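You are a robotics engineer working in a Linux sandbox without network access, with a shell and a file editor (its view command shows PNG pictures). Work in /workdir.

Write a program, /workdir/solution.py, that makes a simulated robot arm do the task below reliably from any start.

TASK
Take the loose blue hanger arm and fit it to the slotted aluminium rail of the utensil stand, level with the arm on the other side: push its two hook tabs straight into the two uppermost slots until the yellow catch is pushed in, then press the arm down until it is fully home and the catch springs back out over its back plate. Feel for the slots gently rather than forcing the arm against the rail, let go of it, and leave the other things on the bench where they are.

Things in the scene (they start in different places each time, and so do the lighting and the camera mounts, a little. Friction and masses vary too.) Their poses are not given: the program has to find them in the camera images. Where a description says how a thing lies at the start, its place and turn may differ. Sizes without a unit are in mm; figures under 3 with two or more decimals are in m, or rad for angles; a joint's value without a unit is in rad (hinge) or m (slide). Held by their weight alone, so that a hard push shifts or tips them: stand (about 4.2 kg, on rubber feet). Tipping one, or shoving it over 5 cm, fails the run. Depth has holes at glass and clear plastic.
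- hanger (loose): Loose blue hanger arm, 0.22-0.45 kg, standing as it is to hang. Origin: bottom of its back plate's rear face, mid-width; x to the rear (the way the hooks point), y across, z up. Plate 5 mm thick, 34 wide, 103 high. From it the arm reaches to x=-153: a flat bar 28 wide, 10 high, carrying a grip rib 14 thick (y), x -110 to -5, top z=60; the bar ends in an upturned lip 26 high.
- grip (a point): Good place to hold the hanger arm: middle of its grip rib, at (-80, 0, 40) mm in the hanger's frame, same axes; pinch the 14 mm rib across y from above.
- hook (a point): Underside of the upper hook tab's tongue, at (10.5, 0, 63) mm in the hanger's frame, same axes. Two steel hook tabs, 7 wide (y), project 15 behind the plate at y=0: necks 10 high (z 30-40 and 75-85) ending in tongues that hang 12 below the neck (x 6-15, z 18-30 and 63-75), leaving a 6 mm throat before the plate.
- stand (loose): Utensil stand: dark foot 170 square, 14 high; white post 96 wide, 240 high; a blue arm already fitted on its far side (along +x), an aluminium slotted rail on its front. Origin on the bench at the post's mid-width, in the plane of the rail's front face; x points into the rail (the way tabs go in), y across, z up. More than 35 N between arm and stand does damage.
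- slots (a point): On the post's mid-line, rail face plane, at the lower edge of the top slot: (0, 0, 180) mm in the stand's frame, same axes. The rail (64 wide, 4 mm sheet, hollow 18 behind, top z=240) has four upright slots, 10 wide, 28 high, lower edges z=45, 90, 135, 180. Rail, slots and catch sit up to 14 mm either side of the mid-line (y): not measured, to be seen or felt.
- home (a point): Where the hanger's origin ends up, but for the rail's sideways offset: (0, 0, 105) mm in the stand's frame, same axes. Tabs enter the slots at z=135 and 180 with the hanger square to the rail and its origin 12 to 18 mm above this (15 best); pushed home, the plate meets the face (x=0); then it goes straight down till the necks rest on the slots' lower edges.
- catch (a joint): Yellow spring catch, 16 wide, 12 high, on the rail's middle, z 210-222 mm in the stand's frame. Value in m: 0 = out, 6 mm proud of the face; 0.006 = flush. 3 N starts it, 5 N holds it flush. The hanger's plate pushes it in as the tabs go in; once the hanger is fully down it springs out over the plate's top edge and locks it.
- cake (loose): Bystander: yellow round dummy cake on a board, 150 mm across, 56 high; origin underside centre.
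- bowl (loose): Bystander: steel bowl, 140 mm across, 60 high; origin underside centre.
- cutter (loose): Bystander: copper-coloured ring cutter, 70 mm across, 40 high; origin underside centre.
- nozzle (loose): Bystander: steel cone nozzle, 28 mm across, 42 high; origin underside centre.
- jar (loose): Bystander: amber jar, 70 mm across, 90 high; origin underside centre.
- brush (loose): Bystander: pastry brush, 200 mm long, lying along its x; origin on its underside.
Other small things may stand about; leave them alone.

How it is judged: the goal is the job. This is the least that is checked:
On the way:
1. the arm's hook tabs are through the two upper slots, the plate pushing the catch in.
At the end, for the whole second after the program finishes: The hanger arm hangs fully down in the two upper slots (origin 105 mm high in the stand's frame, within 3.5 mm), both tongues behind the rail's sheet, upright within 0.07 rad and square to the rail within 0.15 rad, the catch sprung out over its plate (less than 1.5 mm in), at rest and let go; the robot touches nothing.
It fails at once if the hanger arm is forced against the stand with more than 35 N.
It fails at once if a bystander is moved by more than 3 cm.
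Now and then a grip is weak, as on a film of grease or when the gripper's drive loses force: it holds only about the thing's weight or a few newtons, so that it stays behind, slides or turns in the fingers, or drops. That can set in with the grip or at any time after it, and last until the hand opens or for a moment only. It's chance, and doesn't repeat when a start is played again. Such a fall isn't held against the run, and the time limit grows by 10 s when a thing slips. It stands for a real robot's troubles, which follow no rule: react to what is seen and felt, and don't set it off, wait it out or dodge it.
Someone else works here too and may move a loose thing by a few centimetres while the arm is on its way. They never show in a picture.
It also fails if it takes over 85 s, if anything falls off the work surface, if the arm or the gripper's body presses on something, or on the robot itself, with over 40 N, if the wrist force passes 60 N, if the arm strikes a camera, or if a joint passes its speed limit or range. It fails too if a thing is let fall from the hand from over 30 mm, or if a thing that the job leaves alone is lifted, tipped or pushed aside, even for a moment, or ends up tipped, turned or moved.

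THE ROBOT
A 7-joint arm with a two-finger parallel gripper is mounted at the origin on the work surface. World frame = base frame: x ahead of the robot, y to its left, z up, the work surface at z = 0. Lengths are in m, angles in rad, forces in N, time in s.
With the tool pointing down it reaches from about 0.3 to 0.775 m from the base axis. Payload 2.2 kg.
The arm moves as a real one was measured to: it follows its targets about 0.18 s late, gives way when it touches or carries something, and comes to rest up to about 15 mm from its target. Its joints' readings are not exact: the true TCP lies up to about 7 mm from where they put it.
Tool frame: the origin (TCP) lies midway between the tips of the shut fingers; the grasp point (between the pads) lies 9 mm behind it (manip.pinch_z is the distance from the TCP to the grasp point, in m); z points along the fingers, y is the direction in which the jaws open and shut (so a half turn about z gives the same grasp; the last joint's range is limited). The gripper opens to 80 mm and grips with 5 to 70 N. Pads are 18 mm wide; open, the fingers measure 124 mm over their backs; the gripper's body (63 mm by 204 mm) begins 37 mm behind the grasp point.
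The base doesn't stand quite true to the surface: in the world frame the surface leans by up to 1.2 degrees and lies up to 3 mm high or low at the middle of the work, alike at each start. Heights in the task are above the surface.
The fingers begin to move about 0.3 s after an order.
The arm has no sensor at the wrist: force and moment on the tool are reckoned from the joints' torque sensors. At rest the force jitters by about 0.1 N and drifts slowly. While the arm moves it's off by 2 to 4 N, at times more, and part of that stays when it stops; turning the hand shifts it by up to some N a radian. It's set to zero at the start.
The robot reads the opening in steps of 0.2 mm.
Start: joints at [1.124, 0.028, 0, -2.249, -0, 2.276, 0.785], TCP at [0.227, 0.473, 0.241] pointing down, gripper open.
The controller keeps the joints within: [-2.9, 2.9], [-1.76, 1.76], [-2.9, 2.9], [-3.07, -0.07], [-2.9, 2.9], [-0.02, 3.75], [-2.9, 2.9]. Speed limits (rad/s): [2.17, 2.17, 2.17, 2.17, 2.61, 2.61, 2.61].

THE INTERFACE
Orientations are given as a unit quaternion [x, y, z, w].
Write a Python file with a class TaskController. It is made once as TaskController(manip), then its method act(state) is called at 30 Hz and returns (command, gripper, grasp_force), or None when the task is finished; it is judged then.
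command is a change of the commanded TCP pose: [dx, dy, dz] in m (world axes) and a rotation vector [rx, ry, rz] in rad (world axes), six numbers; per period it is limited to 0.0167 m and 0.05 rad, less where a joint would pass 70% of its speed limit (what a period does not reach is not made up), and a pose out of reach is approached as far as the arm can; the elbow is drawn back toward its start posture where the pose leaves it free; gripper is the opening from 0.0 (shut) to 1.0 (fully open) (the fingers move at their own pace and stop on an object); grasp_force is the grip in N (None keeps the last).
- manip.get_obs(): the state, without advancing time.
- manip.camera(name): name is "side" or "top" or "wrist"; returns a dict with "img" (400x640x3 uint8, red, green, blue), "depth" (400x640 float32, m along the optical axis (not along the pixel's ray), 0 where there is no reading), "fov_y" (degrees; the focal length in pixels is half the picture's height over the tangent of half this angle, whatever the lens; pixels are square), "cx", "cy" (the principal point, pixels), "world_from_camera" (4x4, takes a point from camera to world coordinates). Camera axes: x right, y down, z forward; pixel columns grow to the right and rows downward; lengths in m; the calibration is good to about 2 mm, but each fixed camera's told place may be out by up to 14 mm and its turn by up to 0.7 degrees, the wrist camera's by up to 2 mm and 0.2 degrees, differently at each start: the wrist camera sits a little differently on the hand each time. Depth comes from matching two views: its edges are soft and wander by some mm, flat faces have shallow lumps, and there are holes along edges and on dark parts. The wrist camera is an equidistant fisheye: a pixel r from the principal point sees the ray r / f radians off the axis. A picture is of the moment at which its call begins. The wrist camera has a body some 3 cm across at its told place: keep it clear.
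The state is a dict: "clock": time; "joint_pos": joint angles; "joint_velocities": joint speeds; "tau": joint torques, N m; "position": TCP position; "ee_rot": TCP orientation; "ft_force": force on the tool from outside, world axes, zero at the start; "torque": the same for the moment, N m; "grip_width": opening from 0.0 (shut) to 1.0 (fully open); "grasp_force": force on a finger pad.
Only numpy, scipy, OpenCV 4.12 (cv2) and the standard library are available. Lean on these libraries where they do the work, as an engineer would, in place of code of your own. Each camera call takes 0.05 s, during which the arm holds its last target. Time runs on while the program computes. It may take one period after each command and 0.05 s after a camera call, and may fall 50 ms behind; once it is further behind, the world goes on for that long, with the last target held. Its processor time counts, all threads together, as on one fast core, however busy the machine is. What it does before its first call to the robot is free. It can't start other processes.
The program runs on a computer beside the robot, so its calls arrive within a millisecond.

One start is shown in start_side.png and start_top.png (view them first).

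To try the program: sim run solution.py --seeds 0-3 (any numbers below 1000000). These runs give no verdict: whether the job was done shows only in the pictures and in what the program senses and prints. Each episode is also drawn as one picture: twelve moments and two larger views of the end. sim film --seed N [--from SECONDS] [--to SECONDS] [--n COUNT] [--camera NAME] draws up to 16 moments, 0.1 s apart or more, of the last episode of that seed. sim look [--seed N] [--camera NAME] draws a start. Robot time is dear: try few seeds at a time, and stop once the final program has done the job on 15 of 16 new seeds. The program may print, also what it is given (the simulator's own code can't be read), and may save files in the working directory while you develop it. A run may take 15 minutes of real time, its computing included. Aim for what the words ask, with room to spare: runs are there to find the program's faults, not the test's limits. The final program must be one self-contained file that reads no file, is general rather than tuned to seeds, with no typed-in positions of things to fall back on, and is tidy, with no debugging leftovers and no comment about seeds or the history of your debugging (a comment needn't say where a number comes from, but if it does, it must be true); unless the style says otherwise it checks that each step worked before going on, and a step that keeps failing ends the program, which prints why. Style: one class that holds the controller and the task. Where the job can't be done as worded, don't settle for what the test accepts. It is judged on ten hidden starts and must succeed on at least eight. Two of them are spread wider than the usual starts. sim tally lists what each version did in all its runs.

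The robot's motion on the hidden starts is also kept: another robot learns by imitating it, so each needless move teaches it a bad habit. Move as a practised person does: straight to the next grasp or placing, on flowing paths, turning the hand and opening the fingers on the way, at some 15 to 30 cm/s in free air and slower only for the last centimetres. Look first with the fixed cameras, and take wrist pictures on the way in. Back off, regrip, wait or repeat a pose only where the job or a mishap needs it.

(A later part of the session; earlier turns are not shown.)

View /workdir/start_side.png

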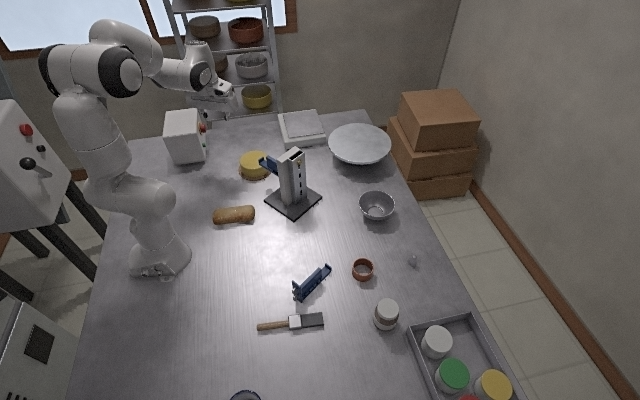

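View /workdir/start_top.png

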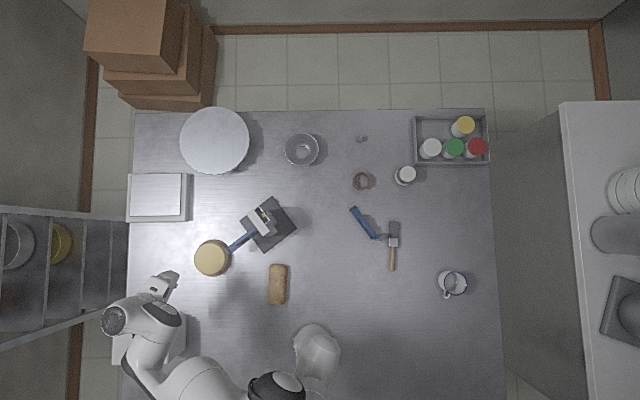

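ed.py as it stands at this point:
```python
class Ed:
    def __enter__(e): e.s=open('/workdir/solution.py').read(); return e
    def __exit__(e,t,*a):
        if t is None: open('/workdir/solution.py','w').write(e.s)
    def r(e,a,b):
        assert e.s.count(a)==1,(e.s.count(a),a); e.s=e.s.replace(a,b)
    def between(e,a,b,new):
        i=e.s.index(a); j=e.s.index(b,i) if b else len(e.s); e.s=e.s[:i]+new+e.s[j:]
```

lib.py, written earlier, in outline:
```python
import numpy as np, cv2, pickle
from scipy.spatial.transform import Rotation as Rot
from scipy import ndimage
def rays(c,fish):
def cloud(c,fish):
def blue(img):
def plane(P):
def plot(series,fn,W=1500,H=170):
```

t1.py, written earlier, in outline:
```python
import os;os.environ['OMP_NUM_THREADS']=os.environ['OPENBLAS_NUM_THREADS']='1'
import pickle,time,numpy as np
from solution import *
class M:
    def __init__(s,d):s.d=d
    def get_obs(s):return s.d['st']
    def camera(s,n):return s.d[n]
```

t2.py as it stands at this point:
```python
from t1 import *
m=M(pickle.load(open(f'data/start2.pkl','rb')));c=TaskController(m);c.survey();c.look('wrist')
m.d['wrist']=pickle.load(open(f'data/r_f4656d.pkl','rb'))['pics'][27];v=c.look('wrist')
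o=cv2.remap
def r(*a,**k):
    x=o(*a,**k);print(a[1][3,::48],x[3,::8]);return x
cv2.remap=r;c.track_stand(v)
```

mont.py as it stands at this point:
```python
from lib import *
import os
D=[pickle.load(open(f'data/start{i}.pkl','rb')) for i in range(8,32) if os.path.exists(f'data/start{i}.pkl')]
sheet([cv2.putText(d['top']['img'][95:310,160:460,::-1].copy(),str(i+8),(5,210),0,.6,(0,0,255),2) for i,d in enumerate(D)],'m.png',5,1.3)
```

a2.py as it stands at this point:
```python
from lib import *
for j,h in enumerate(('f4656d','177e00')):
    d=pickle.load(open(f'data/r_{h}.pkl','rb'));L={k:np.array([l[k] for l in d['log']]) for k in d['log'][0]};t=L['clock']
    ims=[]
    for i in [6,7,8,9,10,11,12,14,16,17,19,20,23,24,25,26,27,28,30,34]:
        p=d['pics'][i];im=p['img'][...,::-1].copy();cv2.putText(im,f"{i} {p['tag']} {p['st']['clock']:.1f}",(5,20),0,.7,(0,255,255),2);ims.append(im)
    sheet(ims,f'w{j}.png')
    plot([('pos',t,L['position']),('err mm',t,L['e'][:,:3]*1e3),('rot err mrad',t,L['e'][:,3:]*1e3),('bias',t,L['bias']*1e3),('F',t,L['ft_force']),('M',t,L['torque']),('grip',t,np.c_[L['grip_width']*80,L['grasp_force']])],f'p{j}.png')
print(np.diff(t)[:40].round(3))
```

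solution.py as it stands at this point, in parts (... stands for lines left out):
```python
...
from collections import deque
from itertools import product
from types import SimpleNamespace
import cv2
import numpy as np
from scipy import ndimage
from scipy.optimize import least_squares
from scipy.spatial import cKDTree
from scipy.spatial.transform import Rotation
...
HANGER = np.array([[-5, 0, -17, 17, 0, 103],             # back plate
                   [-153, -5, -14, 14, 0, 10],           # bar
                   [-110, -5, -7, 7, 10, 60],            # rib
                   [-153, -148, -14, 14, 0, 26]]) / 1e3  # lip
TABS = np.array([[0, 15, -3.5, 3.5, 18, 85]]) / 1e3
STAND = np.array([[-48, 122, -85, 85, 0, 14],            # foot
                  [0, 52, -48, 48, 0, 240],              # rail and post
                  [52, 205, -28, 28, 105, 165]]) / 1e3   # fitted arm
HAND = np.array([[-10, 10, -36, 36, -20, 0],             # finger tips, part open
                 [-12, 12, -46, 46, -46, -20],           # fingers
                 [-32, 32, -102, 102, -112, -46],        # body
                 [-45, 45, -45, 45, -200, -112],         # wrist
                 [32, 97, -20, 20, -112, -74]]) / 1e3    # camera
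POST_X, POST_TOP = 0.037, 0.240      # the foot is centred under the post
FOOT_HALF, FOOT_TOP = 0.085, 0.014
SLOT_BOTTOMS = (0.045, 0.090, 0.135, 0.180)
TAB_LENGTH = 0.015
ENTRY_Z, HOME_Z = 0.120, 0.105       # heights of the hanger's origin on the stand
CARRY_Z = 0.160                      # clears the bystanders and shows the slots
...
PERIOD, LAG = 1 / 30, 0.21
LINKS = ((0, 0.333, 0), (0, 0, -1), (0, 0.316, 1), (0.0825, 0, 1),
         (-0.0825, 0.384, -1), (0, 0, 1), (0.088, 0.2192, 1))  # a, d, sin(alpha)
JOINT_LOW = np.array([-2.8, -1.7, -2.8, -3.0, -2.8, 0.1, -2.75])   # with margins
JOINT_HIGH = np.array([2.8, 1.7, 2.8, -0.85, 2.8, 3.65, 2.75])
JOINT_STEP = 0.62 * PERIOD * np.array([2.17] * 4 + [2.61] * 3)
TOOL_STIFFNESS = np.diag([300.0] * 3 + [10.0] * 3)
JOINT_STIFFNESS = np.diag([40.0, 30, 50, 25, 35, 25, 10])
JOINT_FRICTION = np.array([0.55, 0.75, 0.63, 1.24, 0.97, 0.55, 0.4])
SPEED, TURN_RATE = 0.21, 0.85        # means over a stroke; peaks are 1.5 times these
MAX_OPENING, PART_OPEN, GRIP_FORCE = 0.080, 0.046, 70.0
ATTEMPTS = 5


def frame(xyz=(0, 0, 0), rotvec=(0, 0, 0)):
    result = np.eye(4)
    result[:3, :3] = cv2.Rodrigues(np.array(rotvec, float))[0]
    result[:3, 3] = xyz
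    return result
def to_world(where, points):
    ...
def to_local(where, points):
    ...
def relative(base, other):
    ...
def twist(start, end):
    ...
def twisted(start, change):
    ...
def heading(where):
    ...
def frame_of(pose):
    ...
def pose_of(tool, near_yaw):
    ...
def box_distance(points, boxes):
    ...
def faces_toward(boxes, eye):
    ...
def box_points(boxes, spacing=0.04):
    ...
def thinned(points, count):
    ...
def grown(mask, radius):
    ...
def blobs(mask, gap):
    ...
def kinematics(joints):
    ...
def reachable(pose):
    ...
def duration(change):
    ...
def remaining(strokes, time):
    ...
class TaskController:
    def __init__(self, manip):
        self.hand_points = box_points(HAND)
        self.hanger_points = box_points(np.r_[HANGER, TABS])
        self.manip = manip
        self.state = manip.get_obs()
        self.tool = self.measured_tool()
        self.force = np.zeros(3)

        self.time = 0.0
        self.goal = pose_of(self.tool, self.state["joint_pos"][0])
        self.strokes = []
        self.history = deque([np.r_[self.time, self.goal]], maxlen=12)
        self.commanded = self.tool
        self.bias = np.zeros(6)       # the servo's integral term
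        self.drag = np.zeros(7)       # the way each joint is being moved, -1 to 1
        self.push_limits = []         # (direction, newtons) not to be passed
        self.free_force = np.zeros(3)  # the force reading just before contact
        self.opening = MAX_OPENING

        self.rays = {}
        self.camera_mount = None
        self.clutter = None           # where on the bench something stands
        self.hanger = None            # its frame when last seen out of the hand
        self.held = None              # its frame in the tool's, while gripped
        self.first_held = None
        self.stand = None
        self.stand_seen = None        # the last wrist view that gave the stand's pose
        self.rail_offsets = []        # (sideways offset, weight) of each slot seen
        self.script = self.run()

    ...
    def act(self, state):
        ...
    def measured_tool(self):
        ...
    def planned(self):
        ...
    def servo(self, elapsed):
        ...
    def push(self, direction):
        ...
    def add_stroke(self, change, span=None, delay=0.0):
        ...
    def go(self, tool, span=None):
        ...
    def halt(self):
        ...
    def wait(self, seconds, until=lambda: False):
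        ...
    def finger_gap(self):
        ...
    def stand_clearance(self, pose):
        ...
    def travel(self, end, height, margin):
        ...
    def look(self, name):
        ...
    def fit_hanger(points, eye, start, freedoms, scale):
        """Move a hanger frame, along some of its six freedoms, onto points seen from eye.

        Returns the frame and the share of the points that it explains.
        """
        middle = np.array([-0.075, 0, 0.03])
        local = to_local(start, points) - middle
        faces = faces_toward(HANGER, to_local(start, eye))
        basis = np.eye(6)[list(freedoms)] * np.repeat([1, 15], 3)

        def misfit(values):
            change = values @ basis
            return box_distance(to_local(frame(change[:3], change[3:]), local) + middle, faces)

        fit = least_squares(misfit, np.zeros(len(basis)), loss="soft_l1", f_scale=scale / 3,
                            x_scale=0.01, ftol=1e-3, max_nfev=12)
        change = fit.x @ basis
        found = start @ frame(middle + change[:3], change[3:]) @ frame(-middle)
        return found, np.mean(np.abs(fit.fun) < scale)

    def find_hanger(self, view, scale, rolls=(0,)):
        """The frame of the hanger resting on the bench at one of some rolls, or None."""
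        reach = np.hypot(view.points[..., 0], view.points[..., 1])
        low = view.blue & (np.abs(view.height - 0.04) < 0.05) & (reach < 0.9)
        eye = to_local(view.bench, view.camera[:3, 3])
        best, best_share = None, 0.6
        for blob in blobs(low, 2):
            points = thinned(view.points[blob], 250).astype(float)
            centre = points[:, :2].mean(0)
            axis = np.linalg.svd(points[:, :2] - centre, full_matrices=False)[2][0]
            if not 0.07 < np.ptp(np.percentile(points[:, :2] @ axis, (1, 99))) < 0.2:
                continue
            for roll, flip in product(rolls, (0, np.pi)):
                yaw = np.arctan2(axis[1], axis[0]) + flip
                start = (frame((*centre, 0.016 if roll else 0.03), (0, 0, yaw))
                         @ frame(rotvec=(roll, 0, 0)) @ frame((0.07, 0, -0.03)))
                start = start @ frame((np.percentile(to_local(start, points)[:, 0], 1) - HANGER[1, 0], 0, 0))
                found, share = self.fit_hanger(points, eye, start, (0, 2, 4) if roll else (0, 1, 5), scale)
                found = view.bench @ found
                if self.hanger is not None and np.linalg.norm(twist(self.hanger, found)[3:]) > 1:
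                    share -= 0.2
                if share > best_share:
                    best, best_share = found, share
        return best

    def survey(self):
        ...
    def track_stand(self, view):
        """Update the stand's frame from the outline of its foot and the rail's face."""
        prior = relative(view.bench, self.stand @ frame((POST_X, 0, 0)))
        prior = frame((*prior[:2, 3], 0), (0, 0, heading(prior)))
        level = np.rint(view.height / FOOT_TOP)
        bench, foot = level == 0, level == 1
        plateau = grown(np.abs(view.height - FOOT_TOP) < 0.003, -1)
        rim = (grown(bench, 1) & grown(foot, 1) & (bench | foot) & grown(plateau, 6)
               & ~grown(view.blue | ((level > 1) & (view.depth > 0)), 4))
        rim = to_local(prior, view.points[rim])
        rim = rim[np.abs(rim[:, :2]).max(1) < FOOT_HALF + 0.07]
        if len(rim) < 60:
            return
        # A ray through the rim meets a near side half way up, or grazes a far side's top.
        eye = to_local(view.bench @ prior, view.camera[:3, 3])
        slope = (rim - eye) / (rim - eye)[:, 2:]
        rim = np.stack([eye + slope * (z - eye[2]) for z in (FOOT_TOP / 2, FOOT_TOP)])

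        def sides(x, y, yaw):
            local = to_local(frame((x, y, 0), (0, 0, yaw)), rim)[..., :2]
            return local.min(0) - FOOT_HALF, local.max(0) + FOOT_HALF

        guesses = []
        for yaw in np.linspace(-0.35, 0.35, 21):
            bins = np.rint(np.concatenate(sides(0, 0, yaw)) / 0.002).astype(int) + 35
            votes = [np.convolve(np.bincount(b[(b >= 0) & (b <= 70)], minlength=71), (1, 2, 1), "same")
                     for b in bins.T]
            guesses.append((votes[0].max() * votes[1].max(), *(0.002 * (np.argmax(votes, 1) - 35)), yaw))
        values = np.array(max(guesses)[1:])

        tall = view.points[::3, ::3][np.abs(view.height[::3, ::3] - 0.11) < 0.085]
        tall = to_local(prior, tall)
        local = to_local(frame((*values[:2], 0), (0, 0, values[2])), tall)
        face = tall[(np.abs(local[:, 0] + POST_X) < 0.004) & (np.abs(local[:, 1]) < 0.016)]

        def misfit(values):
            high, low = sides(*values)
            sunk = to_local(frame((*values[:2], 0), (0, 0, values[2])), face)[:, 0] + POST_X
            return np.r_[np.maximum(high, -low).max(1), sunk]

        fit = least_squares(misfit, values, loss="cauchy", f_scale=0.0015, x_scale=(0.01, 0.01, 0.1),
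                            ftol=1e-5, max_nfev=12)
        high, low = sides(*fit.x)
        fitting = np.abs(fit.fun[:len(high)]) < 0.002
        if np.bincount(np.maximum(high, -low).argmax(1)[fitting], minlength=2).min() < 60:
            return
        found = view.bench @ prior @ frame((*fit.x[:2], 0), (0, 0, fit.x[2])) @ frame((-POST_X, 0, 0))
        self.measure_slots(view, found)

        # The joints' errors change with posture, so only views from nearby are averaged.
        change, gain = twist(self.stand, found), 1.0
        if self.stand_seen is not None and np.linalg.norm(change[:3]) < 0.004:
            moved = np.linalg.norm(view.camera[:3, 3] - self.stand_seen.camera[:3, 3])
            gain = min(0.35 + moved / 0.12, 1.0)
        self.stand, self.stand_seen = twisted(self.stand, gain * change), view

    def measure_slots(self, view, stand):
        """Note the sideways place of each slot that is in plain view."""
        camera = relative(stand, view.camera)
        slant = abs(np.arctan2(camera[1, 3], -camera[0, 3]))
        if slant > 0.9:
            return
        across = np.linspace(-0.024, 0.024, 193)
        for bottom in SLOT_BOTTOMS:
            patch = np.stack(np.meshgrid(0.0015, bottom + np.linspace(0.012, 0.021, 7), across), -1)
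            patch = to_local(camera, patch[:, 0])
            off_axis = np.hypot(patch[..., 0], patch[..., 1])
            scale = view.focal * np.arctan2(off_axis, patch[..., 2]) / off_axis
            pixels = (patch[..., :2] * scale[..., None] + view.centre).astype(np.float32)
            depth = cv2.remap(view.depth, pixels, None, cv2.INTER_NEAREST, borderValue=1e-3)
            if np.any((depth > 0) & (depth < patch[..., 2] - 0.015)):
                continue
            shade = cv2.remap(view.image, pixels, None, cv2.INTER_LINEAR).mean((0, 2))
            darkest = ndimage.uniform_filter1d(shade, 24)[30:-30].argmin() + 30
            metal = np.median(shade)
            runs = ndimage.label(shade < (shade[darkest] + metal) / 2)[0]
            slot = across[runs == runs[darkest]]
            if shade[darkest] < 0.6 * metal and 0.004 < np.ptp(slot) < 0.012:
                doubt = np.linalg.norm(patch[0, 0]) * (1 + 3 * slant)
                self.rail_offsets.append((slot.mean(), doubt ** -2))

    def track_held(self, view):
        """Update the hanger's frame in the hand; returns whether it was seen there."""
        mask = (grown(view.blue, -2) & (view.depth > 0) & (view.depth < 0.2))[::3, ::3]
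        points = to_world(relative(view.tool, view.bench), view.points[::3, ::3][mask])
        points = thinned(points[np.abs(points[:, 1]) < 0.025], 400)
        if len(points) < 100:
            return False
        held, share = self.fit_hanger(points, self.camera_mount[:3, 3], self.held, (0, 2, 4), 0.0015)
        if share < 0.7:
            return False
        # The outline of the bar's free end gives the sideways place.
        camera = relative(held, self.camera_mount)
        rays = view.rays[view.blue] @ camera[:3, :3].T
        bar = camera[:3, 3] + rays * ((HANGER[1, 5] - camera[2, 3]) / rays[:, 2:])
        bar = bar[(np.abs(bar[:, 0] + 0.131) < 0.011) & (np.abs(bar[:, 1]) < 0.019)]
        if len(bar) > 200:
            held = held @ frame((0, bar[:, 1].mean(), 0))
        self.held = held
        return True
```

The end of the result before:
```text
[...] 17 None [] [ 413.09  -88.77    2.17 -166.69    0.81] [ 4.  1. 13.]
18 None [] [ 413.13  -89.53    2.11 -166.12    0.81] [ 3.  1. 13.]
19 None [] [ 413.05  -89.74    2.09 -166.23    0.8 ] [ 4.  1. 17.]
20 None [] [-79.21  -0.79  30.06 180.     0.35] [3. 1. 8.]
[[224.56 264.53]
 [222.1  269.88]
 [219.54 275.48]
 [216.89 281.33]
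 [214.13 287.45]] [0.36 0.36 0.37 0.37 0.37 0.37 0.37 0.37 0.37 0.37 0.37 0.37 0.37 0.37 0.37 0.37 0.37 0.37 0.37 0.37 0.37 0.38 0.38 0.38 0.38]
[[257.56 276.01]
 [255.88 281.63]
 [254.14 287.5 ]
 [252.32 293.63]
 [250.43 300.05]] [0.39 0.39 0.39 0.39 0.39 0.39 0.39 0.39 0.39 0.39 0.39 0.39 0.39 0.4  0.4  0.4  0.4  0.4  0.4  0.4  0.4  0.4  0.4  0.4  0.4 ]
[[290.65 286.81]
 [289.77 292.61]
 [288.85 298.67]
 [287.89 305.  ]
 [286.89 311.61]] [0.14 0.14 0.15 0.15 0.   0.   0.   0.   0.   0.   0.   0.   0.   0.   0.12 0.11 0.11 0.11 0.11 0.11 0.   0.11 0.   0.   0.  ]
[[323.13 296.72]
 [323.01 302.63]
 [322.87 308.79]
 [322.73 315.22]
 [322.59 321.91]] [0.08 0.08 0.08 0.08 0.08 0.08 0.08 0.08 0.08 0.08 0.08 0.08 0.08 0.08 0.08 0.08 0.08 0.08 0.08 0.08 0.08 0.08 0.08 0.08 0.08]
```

```bash
cd /workdir; python3 - <<'E'
from ed import Ed
with Ed() as e:
    e.r("bottom + np.linspace(0.012, 0.021, 7), across), -1)","across, bottom + np.linspace(0.012, 0.021, 7)), -1)")
    e.r(".mean((0, 2))",".mean((1, 2))")
    e.r("np.mean(np.abs(fit.fun) < scale)","np.mean(np.exp(-0.5 * (fit.fun / scale) ** 2))")
    e.r("best, best_share = None, 0.6","best, best_share = None, 0.5")
    e.r("        self.held = held\n        return True\n",'''        change = twist(self.held, held)
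        steady = self.first_held is not None and np.linalg.norm(change[:3]) < 0.0015
        self.held = twisted(self.held, 0.4 * change) if steady else held
        if self.first_held is None:
            self.first_held = held
        return True

    def rail(self):
        """The stand's frame, moved sideways onto the slots."""
        if not self.rail_offsets:
            return self.stand
        offsets, weights = np.transpose(self.rail_offsets)
        weights = weights / (1 + ((offsets - np.median(offsets)) / 0.0015) ** 4)
        return self.stand @ frame((0, np.average(offsets, weights=weights), 0))

    def obstacles(self, view):
        """Points of other things near the hanger, in the world."""
        depth, window = cv2.medianBlur(view.depth, 3), np.ones((5, 5), np.uint8)
        smooth = cv2.morphologyEx(depth, cv2.MORPH_GRADIENT, window) < 0.015
        mask = smooth & (view.depth > 0) & (view.height > 0.02) & ~grown(view.blue, 3)
        points = to_world(view.bench, view.points[::4, ::4][mask[::4, ::4]])
        points = points[to_local(view.tool, points)[:, 2] > 0.01]
        gap = box_distance(to_local(self.hanger, points), np.r_[HANGER, TABS])
        return thinned(points[(gap > 0.008) & (gap < 0.13)], 300)

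    # -------------------------------------------------------------------- task

    def run(self):
        self.survey()
        self.track_stand(self.look("wrist"))
        for _ in range(ATTEMPTS):
            for step in (self.pick, self.carry, self.insert, self.press_home, self.leave):
                trouble = yield from step()
                if trouble:
                    break
            else:
                print("The hanger arm is home and the catch is out.")
                return
            print(f"At {self.state['clock']:.1f} s: {trouble}.")
            yield from self.recover()
        raise RuntimeError(f"{ATTEMPTS} attempts failed, the last because {trouble}")

    @staticmethod
    def grasp_frame(along, height, lean):
        """The tool in the hanger's frame, its camera away from the hooks."""
        return frame((along, 0, height), (0, np.pi - lean, 0)) @ frame((0, 0, PINCH_Z))

    def grasp_pose(self, grasp):
        """The pose for a grasp of the hanger where it is, or None if out of reach."""
        tool = self.hanger @ self.grasp_frame(*grasp)
        middle = np.arctan2(tool[1, 3], tool[0, 3]) + np.pi / 4
        poses = (pose_of(tool, near) for near in (self.goal[3], middle - 1, middle + 1))
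        return next(filter(reachable, poses), None)

    def choose_grasp(self, present=None, obstacles=()):
        """A grasp (place along the rib, height, lean) and its pose.

        The hand leans where the last joint cannot turn far enough, and shifts
        along or up the rib where something stands too close.
        """
        def clearance(grasp):
            if len(obstacles) < 5:
                return 0.008
            local = to_local(self.hanger @ self.grasp_frame(*grasp), obstacles)
            return min(np.sort(box_distance(local, HAND))[2], 0.008)

        present = present or (*GRASP_PLACES[0], 0)
        for lean in (present[2], *GRASP_LEANS):
            grasp = max(((*place, lean) for place in (present[:2], *GRASP_PLACES)), key=clearance)
            pose = self.grasp_pose(grasp)
            if pose is not None:
                return grasp, pose
        raise RuntimeError("the hanger is out of reach")

    def pick(self):
        """Reach for the rib, following the hanger in wrist pictures, and grip it."""
        grasp, pose = self.choose_grasp()
        hover = 0.045 * np.eye(6)[2]
        arrival = self.travel(pose + hover, self.goal[2], 0.045)
        self.opening = PART_OPEN
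        last_look, last_seen = self.time, -np.inf
        while self.time < arrival - 0.3:
            yield
            if self.time - last_look < (0.6 if arrival - self.time > 1.5 else 0.2):
                continue
            view, last_look = self.look("wrist"), self.time
            self.track_stand(view)
            hanger = self.find_hanger(view, 0.003)
            if hanger is not None:
                self.hanger, last_seen = hanger, self.time
                yield
                grasp, pose = self.choose_grasp(grasp, self.obstacles(view))
                change = pose + hover - self.goal
                if abs(change[3]) > 1:
                    return "the hanger has been turned"
                span = max(duration(change), min(arrival - self.time - 0.5, 1.0))
                arrival = max(arrival, self.add_stroke(change, span))
        if self.time - last_seen > 0.7:
            return "the hanger is not under the hand"

        self.free_force = self.force.copy()
        arrival = self.add_stroke(-hover, 0.8)
        yield from self.wait(0.25)
        hanger = self.find_hanger(self.look("wrist"), 0.003)
        if hanger is not None:
            self.hanger = hanger
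            tool = hanger @ self.grasp_frame(*grasp)
            if np.linalg.norm(tool[:3, 3] - self.goal[:3]) > 0.012:
                return "the hanger has been moved"
            self.go(tool, arrival - self.time)
        if (yield from self.wait(arrival - self.time - 0.1, lambda: self.push(DOWN) > 12)):
            return "the hand met something on its way down"
        return (yield from self.grip())

    def grip(self):
        self.opening = 0.0
        yield from self.wait(1.5, lambda: self.state["grasp_force"] > 1 and self.finger_gap() < 0.016)
        if not 0.011 < self.finger_gap() < 0.017:
            return "the fingers did not close on the rib"
        yield from self.wait(0.05)
        self.held, self.first_held = relative(self.tool, self.hanger), None
        # The pads hold the rib in the tool's mid-plane.
        lean = np.arctan2(self.held[0, 2], self.held[0, 0])
        self.held = frame(self.held[:3, 3] * (1, 0, 1), (0, lean, 0))
        if not self.track_held(self.look("wrist")):
            return "the hanger is not seen in the hand"
        return None

    def tool_for(self, x, y, z):
        """The tool frame that holds the hanger square at a place in the rail's frame."""
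        return self.rail() @ frame((x, y, z)) @ np.linalg.inv(self.held)

    def place(self):
        """Where the held hanger's origin is in the rail's frame."""
        return relative(self.rail(), self.tool @ self.held)[:3, 3]

    def check_grip(self, view):
        if self.finger_gap() < 0.008:
            return "the hanger fell out of the hand"
        seen = self.track_held(view)
        slip = twist(np.linalg.inv(self.first_held), np.linalg.inv(self.held))
        if not seen or np.linalg.norm(slip[:3]) > 0.004 or np.linalg.norm(slip[3:]) > 0.07:
            return "the hanger slipped in the fingers"
        return None

    def steer(self, place, until):
        """Keep aiming the hanger at a place until some time, watching stand and grip."""
        last_look = self.time
        while self.time < until:
            yield
            if np.linalg.norm(self.force - self.free_force) > 16:
                return "the hanger met something on the way"
            if self.time - last_look > 0.24 or self.finger_gap() < 0.008:
                view, last_look = self.look("wrist"), self.time
                trouble = self.check_grip(view)
                if trouble:
                    return trouble
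                self.track_stand(view)
                self.go(self.tool_for(*place), np.clip(until - self.time, 0.5, 0.9))
        return None

    def carry(self):
        """Lift the hanger and bring it before the rail, at the height to enter."""
        self.free_force = self.force.copy()
        middle = np.arctan2(self.stand[1, 3], self.stand[0, 3]) + np.pi / 4
        for standoff in (0.075, 0.06, 0.05, 0.04):
            place = (-standoff, 0, CARRY_Z)
            pose = pose_of(self.tool_for(*place), middle)
            if reachable(pose):
                break
        arrival = self.travel(pose, pose[2], 0.03)
        trouble = yield from self.steer(place, arrival - 0.55)
        if not trouble and len(self.rail_offsets) < 2:
            # The hand hides the slots from straight ahead, so look from one side.
            side = np.sign(to_local(self.stand, np.zeros(3))[1])
            place = (-standoff, 0.09 * side, CARRY_Z)
            trouble = yield from self.steer(place, self.go(self.tool_for(*place)) + 0.3)
        if trouble:
            return trouble
        if not self.rail_offsets or self.time - self.stand_seen.time > 1.5:
            return "the rail is not seen"
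        place = (-0.03, 0, ENTRY_Z)
        return (yield from self.steer(place, self.go(self.tool_for(*place), 1.1) - 0.35))

    def insert(self):
        """Push the tabs through the slots until the plate holds the catch in."""
        place = (0.006, 0, ENTRY_Z)
        self.go(self.tool_for(*place), 1.9)
        trouble = yield from self.steer(place, self.time + 0.6)
        if trouble:
            return trouble
        readings = [self.force.copy()]
        while self.place()[0] < -TAB_LENGTH - 0.001 and len(readings) < 20:
            readings.append(self.state["ft_force"])
            yield
        self.free_force, inward = np.median(readings, axis=0), self.stand[:3, 0]
        self.free_bias = self.bias.copy()
        self.push_limits = [(inward, SEAT_FORCE + 4)]
        yield from self.wait(1.5, lambda: self.tabs_in() or self.push(inward) > FEEL_FORCE)
        if not self.tabs_in():
            trouble = yield from self.feel_for_slots()
            if trouble:
                return trouble
        seated = yield from self.wait(2.5, lambda: self.push(inward) > SEAT_FORCE and self.place()[0] > -0.0015)
        trouble = self.check_grip(self.look("wrist"))
        return trouble or (None if seated else "the plate does not meet the rail")

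    def tabs_in(self):
        return self.place()[0] > 0.004 - TAB_LENGTH

    def feel_for_slots(self):
        """Slide the tabs lightly over the rail, in widening sweeps, until they drop in."""
        inward = self.stand[:3, 0]
        self.halt()
        self.push_limits = [(inward, FEEL_FORCE)]
        for y, z in np.array(SWEEPS) / 1e3:
            span = 0.3 + abs(y - self.place()[1]) / 0.008
            self.go(self.tool_for(0.008 - TAB_LENGTH, y, ENTRY_Z + z), span)
            if (yield from self.wait(span + 0.1, self.tabs_in)):
                self.halt()
                self.push_limits = [(inward, SEAT_FORCE + 4)]
                self.go(self.tool_for(0.006, *self.place()[1:]), 0.8)
                return None
            trouble = self.check_grip(self.look("wrist"))
            if trouble:
                return trouble
        return "the tabs do not find the slots"

    def press_home(self):
        """Slide the hanger down the rail until its necks rest in the slots."""
        self.push_limits = [(self.stand[:3, 0], SEAT_FORCE), (DOWN, PRESS_FORCE + 5)]
        self.go(self.tool_for(0.004, self.place()[1], HOME_Z - 0.006), 0.9)
        home = yield from self.wait(
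            3.0, lambda: self.place()[2] < HOME_Z + 0.0015 and self.push(DOWN) > PRESS_FORCE)
        trouble = self.check_grip(self.look("wrist"))
        return trouble or (None if home else "the hanger does not go fully down")

    def let_go(self):
        """Stop pressing and open the fingers."""
        self.push_limits = []
        self.halt()
        self.go(self.tool, 0.25)
        self.opening = PART_OPEN
        end = self.time + 1.5
        while self.finger_gap() < 0.022 and self.time < end:
            self.bias += 0.25 * (self.free_bias - self.bias)
            yield
        self.hanger, self.held = self.tool @ self.held, None

    def leave(self):
        """Let go, lift the hand away and see that the hanger is home under the catch."""
        yield from self.let_go()
        away = self.stand[:3, :3] @ (-0.02, 0, 0.13)
        yield from self.wait(self.add_stroke(np.r_[away, 0, 0, 0]) - self.time + LAG)
        view = self.look("wrist")
        self.track_stand(view)
        rail = relative(view.bench, self.rail())
        catch = to_local(rail, view.points[grown(view.yellow, -1)])
        catch = catch[np.abs(catch - (0, 0, CATCH_Z)).max(1) < 0.012]
        rib = to_local(rail, view.points[grown(view.blue, -1)])
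        rib = rib[np.all(np.abs(rib[:, :2] - (-0.03, 0)) < (0.018, 0.004), axis=1)]
        self.dbg = (len(catch), np.percentile(catch[:, 0], (25,50)) if len(catch) else 0, len(rib), np.median(rib[:, 2]))
        if len(rib) < 10 or abs(np.median(rib[:, 2]) - HANGER[2, 5] - HOME_Z) > 0.003:
            return "the hanger is not seen at home"
        return None

    def recover(self):
        raise RuntimeError("no recovery")
        yield
''')
    e.r("ATTEMPTS = 5\n",'''PINCH_Z = 0.0088
DOWN = np.array([0.0, 0.0, -1.0])

# Task.
GRASP_PLACES = [(x, z) for z in (0.046, 0.052, 0.057) for x in (-0.068, -0.082, -0.096)]
GRASP_LEANS = (0, 0.1, -0.1, 0.2, 0.3, 0.4, 0.5, 0.6)
FEEL_FORCE, SEAT_FORCE, PRESS_FORCE = 5.0, 9.0, 7.0
SWEEPS = ((2.5, 0), (-2.5, 0), (4, 2), (-4, 2), (5, -2.5), (-5, -2.5), (7, 0), (-7, 0))  # y, z in mm
ATTEMPTS = 5
''')
    e.r("        self.opening = MAX_OPENING\n","        self.free_bias = np.zeros(6)\n        self.opening = MAX_OPENING\n")
E
python3 t1.py | cut -c1-120 | grep -v '\[\]'
cat > dev.sh <<'X'
#!/bin/bash
# usage: dev.sh seeds [extra.py]
cd /workdir; cat solution.py > dev.py; cat >> dev.py <<'E'

import pickle as _pk, hashlib as _hl, os as _os
_Base=TaskController
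class _M:
    def __init__(s,m): s.m=m;s.pics=[];s.pinch_z=m.pinch_z;s.get_obs=m.get_obs;s.tag=None
    def camera(s,n):
        c=s.m.camera(n);s.pics.append(dict(c,name=n,tag=s.tag));return c
class TaskController(_Base):
    def __init__(s,m): super().__init__(_M(m));s.log=[];s.ph=''
    def act(s,st):
        s.manip.tag=(st['clock'],s.ph)
        try: r=super().act(st)
        except Exception:
            import traceback;traceback.print_exc();r=None
        g=s.script;n=[]
        while g is not None and hasattr(g,'gi_code'): n.append(g.gi_code.co_name);g=g.gi_yieldfrom
        s.ph='/'.join(x for x in n[1:] if x not in('wait','steer','run'))
        s.log.append(dict(st,ph=s.ph,ref=s.planned(),bias=s.bias,f=s.force-s.free_force,cmd=s.commanded,tool=s.tool,rail=s.rail() if s.stand is not None else np.eye(4),held=s.held if s.held is not None else np.full((4,4),np.nan)))
        if r is None or (st['clock']>83 and not hasattr(s,'saved')):
            s.saved=1;P=s.manip.pics;h=_hl.md5(P[0]['world_from_camera'].tobytes()).hexdigest()[:6]
            print('ID',h,' '.join(f"{b['ph']}@{b['clock']:.1f}" for a,b in zip(s.log,s.log[1:]) if a['ph']!=b['ph']))
            o=np.array([x[0] for x in s.rail_offsets] or [0])*1e3;print('slots',len(o),o.mean().round(2),o.std().round(2),getattr(s,'dbg',''))
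            _os.makedirs(f'/workdir/data/run_{h}',exist_ok=True);_pk.dump(s.log,open(f'/workdir/data/run_{h}/log.pkl','wb'))
            for i in range(0,len(P),30): _pk.dump(P[i:i+30],open(f'/workdir/data/run_{h}/p{i//30:02d}.pkl','wb'))
        return r
E
[ -n "$2" ] && cat $2 >> dev.py
sim run dev.py --seeds $1 > o.txt; awk '/^seed [0-9]+:/{s=$2+0} /^ +ID /{print "rm -rf data/run"s"; mv data/run_"$2" data/run"s}' o.txt | sh; sed 's/(forces smoothed.*limit)//' o.txt
X
chmod +x dev.sh
cat > pl.py <<'E'
from lib import *
import sys
import solution as S
def load(n):
    l=pickle.load(open(f'data/run{n}/log.pkl','rb'));return {k:np.array([x[k] for x in l]) for k in l[0]}
def pics(n):
    import glob;return sum((pickle.load(open(f,'rb')) for f in sorted(glob.glob(f'data/run{n}/p*.pkl'))),[])
if __name__=='__main__':
    L=load(sys.argv[1]);t=L['clock']
    if len(sys.argv)>2 and sys.argv[2]=='all':
        plot([('pos',t,L['position']),('speed',t,np.linalg.norm(np.gradient(L['position'],t,axis=0),axis=1)),('ref rot',t,L['ref'][:,3:]),('q',t,L['joint_pos']),('bias',t,L['bias']*1e3),('F',t,L['ft_force']),('grip',t,np.c_[L['grip_width']*80,L['grasp_force']])],'p1.png')
    else:
        ins=np.array([p.startswith(('insert','press')) for p in L['ph']]);a,b=(float(sys.argv[2]),float(sys.argv[3])) if len(sys.argv)>3 else (t[ins][0]-.3,t[ins][-1]+1)
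        m=(t>a)&(t<b)&~np.isnan(L['held'][:,0,0]);L={k:v[m] for k,v in L.items()};t=t[m]
        H=np.linalg.inv(L['rail'])@L['tool']@L['held'];p=H[:,:3,3]*1e3;G=np.linalg.inv(L['held'])
        plot([('x',t,p[:,0].clip(-25)),('y',t,p[:,1].clip(-6,6)),('z',t,p[:,2].clip(0,126)),('rot mrad',t,Rot.from_matrix(H[:,:3,:3]).as_rotvec()*1e3),('push',t,-np.einsum('ni,nij->nj',L['f'],L['rail'][:,:3,:3])),('bias',t,np.einsum('ni,nij->nj',L['bias'][:,:3],L['rail'][:,:3,:3])*1e3),('slip x,z,pitch',t,np.array([S.twist(G[0],g)[[0,2,4]]*1e3 for g in G]))],'p0.png')
E
```

```text
0 [605. -85.  54.] [588. -80.  56.] [610. 129. 117.] 0.656 0.036
1 [ 609. -196.   10.] [ 617. -217.   13.] [668. 160. 145.] 0.757 0.03
2 [492. -89. 156.] [491. -74. 155.] [641. 174. 121.] 0.698 0.031
3 [ 427. -120. -166.] [ 430. -102. -171.] [580. 231. 134.] 0.668 0.03
4 [ 444. -143. -126.] [ 451. -151. -120.] [523. 179. 119.] 0.578 0.028
5 [ 498. -224. -160.] [ 496. -222. -157.] [529. 165. 125.] 0.592 0.032
6 [596. -83. -20.] [604. -76. -23.] [465. 105. 129.] 0.528 0.026
7 [ 510. -106.  -56.] [500. -97. -57.] [638. 186. 140.] 0.725 0.028
8 [578. -96.  36.] [576. -99.  35.] [546. 166. 140.] 0.63 0.029
9 [ 478. -127. -164.] [ 449. -121. -162.] [511. 276. 138.] 0.622 0.041
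10 [ 652. -215.  -17.] [ 653. -193.  -13.] [698. 100. 121.] 0.749 0.042
11 [ 523. -274. -117.] [ 539. -269. -116.] [555. 118. 145.] 0.64 0.039
12 [602. -88.  73.] [591. -84.  73.] [642. 186. 121.] 0.702 0.037
13 [ 611. -197. -138.] [ 584. -207. -137.] [607. 134. 126.] 0.667 0.037
14 [ 434. -109. -176.] [ 433. -119. -174.] [570.  79. 141.] 0.648 0.034
15 [ 501. -239. -102.] [ 501. -239. -102.] [596. 180. 118.] 0.649 0.058
16 [ 533. -250.  -68.] [ 548. -243.  -66.] [612. 199. 128.] 0.683 0.031
17 [482. -94. 148.] [ 482. -101.  149.] [534.  93. 127.] 0.594 0.035
18 [ 419. -187. -175.] [ 413. -176. -175.] [608. 139. 117.] 0.655 0.035
19 [ 500. -269. -143.] [ 496. -278. -142.] [571. 247. 119.] 0.64 0.033
20 [ 532. -178.   28.] [ 541. -172.   25.] [620.  76. 132.] 0.687 0.032
21 [ 477. -150. -139.] [ 459. -166. -136.] [545. 238. 118.] 0.611 0.031
22 [ 564. -326. -117.] None [608. 211. 136.] 0.694 0.036
23 [ 657. -171.   -7.] [ 648. -165.   -7.] [564. 258. 138.] 0.666 0.042
24 [442.  10. 137.] [445. -15. 138.] [474. 291. 132.] 0.583 0.035
25 [486. -59. 148.] [486. -59. 148.] [630. 125. 129.] 0.695 0.068
26 [ 538. -302.  -46.] [ 558. -300.  -48.] [620. 122. 137.] 0.695 0.028
27 [ 596. -151.   45.] [ 591. -142.   39.] [620.  87. 126.] 0.68 0.033
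28 [ 599. -280.  -77.] [ 590. -290.  -83.] [641. 129. 119.] 0.691 0.036
29 [ 499. -237.  147.] None [541. 220. 127.] 0.617 0.032
30 [ 481. -190.  -98.] [ 498. -189.  -95.] [564. 214. 133.] 0.648 0.032
31 [ 577. -194.   98.] [ 539. -199.  101.] [643.  42. 130.] 0.708 0.043
10 [634.63 163.36   3.57 119.65] [0.5  0.38 0.5  0.5 ] [482.25 -95.04   1.77 154.59   0.77] [ 3.  7. 20.]
11 [633.21 164.15   2.33 119.84] [1.13 1.25 1.25] [481.2  -94.14   1.05 155.01   0.69] [ 3.  6. 14.]
12 [631.75 166.88   2.4  120.25] [1.5] [480.33 -91.24   0.99 154.62   0.65] [ 3.  6. 12.]
13 [631.35 168.48   2.63 120.15] [1.88] [496.74 -99.64   1.23 155.28   0.65] [ 3.  5. 14.]
14 [631.43 168.16   2.55 120.27] [1.88] [ 496.6  -100.11    1.17  155.11    0.63] [ 3.  5. 11.]
15 [631.13 168.36   2.4  120.23] [1.75] [496.92 -99.43   1.08 154.59   0.63] [ 3.  6. 13.]
24 [632.49 166.68   1.66 120.12] [2.38 2.25] [-81.31  -0.37  30.5  180.     1.06] [3. 6. 5.]
25 [632.98 166.24   1.8  119.98] [2.25 2.13] [-81.3   -0.34  30.51 180.     1.09] [3. 6. 5.]
26 [633.04 165.82   2.3  119.86] [1.13 1.13 1.25] [-81.26  -0.33  30.54 180.     1.15] [3. 6. 5.]
27 [633.52 166.31   3.07 119.95] [0.63 0.75 0.75] [-81.28  -0.3   30.54 180.     1.1 ] [3. 6. 5.]
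28 [634.14 166.69   3.68 119.59] [0.75] [-81.27  -0.28  30.56 180.     1.11] [3. 5. 5.]
11 [586.   236.71   4.95 134.23] [-12.38 -12.5 ] [ 414.07  -92.48    2.2  -168.15    0.72] [ 3.  5. 15.]
24 [584.15 238.81   5.39 134.27] [-13.12] [-79.13  -0.58  30.13 180.     0.64] [3. 6. 4.]
25 [584.98 238.53   5.46 134.  ] [-11.38] [-79.1   -0.55  30.1  180.     0.62] [3. 6. 5.]
26 [585.51 238.64   6.   134.13] [-12.5 -12.5] [-79.09  -0.52  30.15 180.     0.67] [3. 6. 5.]
27 [586.31 239.11   6.63 133.9 ] [-12.38 -12.38 -12.5 ] [-79.06  -0.53  30.16 180.     0.66] [3. 6. 4.]
28 [587.29 239.2    6.94 134.1 ] [-12.75 -12.62 -12.62] [-79.04  -0.53  30.15 180.     0.62] [3. 6. 5.]
```

```bash
cd /workdir; ls; cat > t2.py <<'E'
from t1 import *
import solution,lib
o=[]
for i in(15,25,22,29,6,2):
  for n in('top','side'):
    c=TaskController(M(pickle.load(open(f'data/start{i}.pkl','rb'))));c.survey();v=c.look(n);p=to_local(v.camera,to_world(c.hanger,np.array([-.07,0,.03])));x,y=(p[:2]/p[2]*v.focal+v.centre).astype(int)
    s=np.s_[y-35:y+35,x-35:x+35];o.append(cv2.resize(np.hstack([v.image[s][...,::-1],np.dstack([v.blue[s]*np.uint8(255)]*3)]),None,fx=3,fy=3,interpolation=0))
lib.sheet(o,'m.png',4,1)
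src=open('solution.py').read().replace("        self.measure_slots(view, found)\n","""        self.measure_slots(view, found)
        A=np.c_[high,-low];k=A.argmax(1);r=A.max(1);e=np.r_[eye[:2],-eye[:2]]-FOOT_HALF
        print(' '.join(f"{'+x +y -x -y'.split()[j]} s{e[j]/eye[2]:5.2f} n{((k==j)&(abs(r)<.004)).sum():3d} r{np.median(r[(k==j)&(abs(r)<.004)])*1e3:5.2f} |" for j in range(4)),len(face),np.round(np.median(fit.fun[len(r):])*1e3,2),np.round([o[0]*1e3 for o in self.rail_offsets],1))
""");ns={};exec(src,ns)
import warnings;warnings.simplefilter('ignore')
for i,h in((2,'f4656d'),(3,'177e00')):
    m=M(pickle.load(open(f'data/start{i}.pkl','rb')));c=ns['TaskController'](m);c.survey();c.look('wrist')
    for j,p in enumerate(pickle.load(open(f'data/r_{h}.pkl','rb'))['pics']):
        if p['name']=='wrist' and j in(5,6,9,10,11,12,24,25,26,27,28,29,30,32,34): m.d['wrist']=p;c.rail_offsets=[];print(j,end=' ');c.track_stand(c.look('wrist'))
E
python3 t2.py
```

View /workdir/m.png

```text
a1.py
a2.py
a3.py
a4.py
a5.py
a6.py
a7.py
a8.py
a9.py
arm.py
armp.npy
data
dev.sh
ed.py
explore.py
grab.py
lib.py
m.png
m2.png
m_d.png
m_side.png
m_top.png
mont.py
o.txt
p0.png
p1.png
pics
pl.py
solution.py
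start_side.png
start_top.png
t1.py
t2.py
w0.png
w1.png
5 +x s 0.85 n188 r-0.20 | +y s 0.07 n190 r-0.43 | -x s-1.28 n 52 r-0.53 | -y s-0.50 n138 r-0.71 | 0 nan []
6 +x s 0.61 n187 r-0.21 | +y s 0.05 n235 r-0.48 | -x s-1.03 n 51 r-0.94 | -y s-0.48 n142 r-0.98 | 0 nan []
9 +x s-0.40 n193 r-0.40 | +y s 0.13 n365 r-0.00 | -x s-0.02 n 69 r-0.88 | -y s-0.55 n  0 r  nan | 0 nan []
10 +x s-0.76 n103 r 0.18 | +y s 0.17 n299 r-0.19 | -x s 0.35 n277 r-0.06 | -y s-0.58 n176 r-0.38 | 212 0.01 [0.5 0.4 0.5 0.5]
11 +x s-1.01 n 82 r-1.14 | +y s 0.20 n266 r-0.49 | -x s 0.55 n289 r 0.19 | -y s-0.66 n169 r-1.03 | 254 0.36 [1.1 1.3 1.3]
12 +x s-1.40 n 70 r-1.26 | +y s 0.24 n245 r-0.47 | -x s 0.80 n311 r-0.05 | -y s-0.84 n169 r-1.03 | 202 0.19 [1.5]
24 +x s-1.42 n 60 r-1.25 | +y s 0.23 n215 r-0.70 | -x s 0.85 n282 r 0.01 | -y s-0.81 n166 r-1.32 | 237 0.18 [2.4 2.3]
25 +x s-1.36 n 70 r-0.46 | +y s 0.21 n232 r-0.27 | -x s 0.81 n328 r 0.33 | -y s-0.76 n168 r-0.46 | 291 0.28 [2.3 2.1]
26 +x s-1.29 n 59 r-1.39 | +y s 0.15 n233 r-0.40 | -x s 0.75 n280 r 0.10 | -y s-0.69 n158 r-0.61 | 321 0.2 [1.1 1.1 1.3]
27 +x s-1.23 n 46 r-1.82 | +y s 0.04 n236 r-0.54 | -x s 0.70 n270 r 0.13 | -y s-0.58 n191 r-0.80 | 320 0.24 [0.6 0.8 0.8]
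28 +x s-1.18 n  0 r  nan | +y s-0.08 n  0 r  nan | -x s 0.64 n235 r 0.13 | -y s-0.46 n191 r-0.01 | 279 0.06 [0.8]
29 +x s-1.13 n  0 r  nan | +y s-0.18 n  0 r  nan | -x s 0.59 n112 r 0.21 | -y s-0.35 n247 r-0.02 | 66 0.28 []
30 +x s-1.10 n  0 r  nan | +y s-0.24 n136 r-1.24 | -x s 0.57 n125 r 0.14 | -y s-0.30 n207 r-0.63 | 14 -0.14 []
32 +x s-1.20 n  0 r  nan | +y s-0.30 n186 r-0.32 | -x s 0.61 n185 r 0.00 | -y s-0.29 n130 r-0.52 | 0 nan []
34 +x s-1.43 n  0 r  nan | +y s-0.37 n150 r-0.92 | -x s 0.71 n270 r-0.00 | -y s-0.36 n135 r-1.09 | 0 nan []
5 +x s 0.70 n193 r-0.07 | +y s-0.20 n202 r-0.66 | -x s-1.13 n 30 r-0.74 | -y s-0.24 n230 r-0.67 | 0 nan []
6 +x s 0.48 n219 r-0.16 | +y s-0.12 n251 r-0.32 | -x s-0.91 n 38 r-1.35 | -y s-0.31 n267 r-0.37 | 0 nan []
9 +x s-0.36 n139 r 0.03 | +y s 0.18 n353 r-0.00 | -x s-0.06 n  4 r-0.83 | -y s-0.60 n  0 r  nan | 0 nan []
10 +x s-0.66 n142 r-0.80 | +y s 0.31 n324 r 0.01 | -x s 0.24 n 72 r-1.01 | -y s-0.72 n  0 r  nan | 1 0.34 []
11 +x s-0.87 n128 r-1.04 | +y s 0.37 n316 r 0.03 | -x s 0.41 n136 r-0.29 | -y s-0.83 n  0 r  nan | 157 0.28 [-12.4 -12.5]
12 +x s-1.22 n 50 r-1.85 | +y s 0.49 n304 r-0.00 | -x s 0.62 n208 r-0.35 | -y s-1.09 n  0 r  nan | 46 -0.04 []
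24 +x s-1.11 n123 r-0.63 | +y s 0.43 n342 r-0.03 | -x s 0.53 n175 r-0.07 | -y s-1.00 n  0 r  nan | 116 0.46 [-13.1]
25 +x s-1.06 n135 r-0.57 | +y s 0.39 n342 r-0.01 | -x s 0.52 n226 r-0.26 | -y s-0.94 n 32 r-0.40 | 134 -0.24 [-11.4]
26 +x s-1.05 n118 r-1.27 | +y s 0.29 n328 r-0.28 | -x s 0.51 n365 r-0.31 | -y s-0.83 n161 r-0.73 | 186 -0.04 [-12.5 -12.5]
27 +x s-1.07 n100 r-0.23 | +y s 0.14 n306 r-0.38 | -x s 0.54 n381 r-0.08 | -y s-0.68 n168 r-0.84 | 387 -0.03 [-12.4 -12.4 -12.5]
28 +x s-1.10 n 65 r-1.02 | +y s-0.02 n266 r-0.56 | -x s 0.56 n342 r-0.07 | -y s-0.51 n176 r-0.97 | 447 0.05 [-12.7 -12.6 -12.6]
29 +x s-1.10 n  0 r  nan | +y s-0.15 n  0 r  nan | -x s 0.57 n200 r 0.01 | -y s-0.38 n193 r-0.07 | 196 -0.01 []
30 +x s-1.11 n  0 r  nan | +y s-0.23 n118 r-0.81 | -x s 0.57 n146 r-0.06 | -y s-0.30 n229 r-0.42 | 41 -0.22 []
32 +x s-1.23 n  0 r  nan | +y s-0.31 n131 r-1.16 | -x s 0.63 n205 r-0.04 | -y s-0.29 n184 r-0.69 | 0 nan []
34 +x s-1.46 n  0 r  nan | +y s-0.37 n111 r-1.46 | -x s 0.73 n275 r 0.03 | -y s-0.36 n128 r-1.26 | 0 nan []
```

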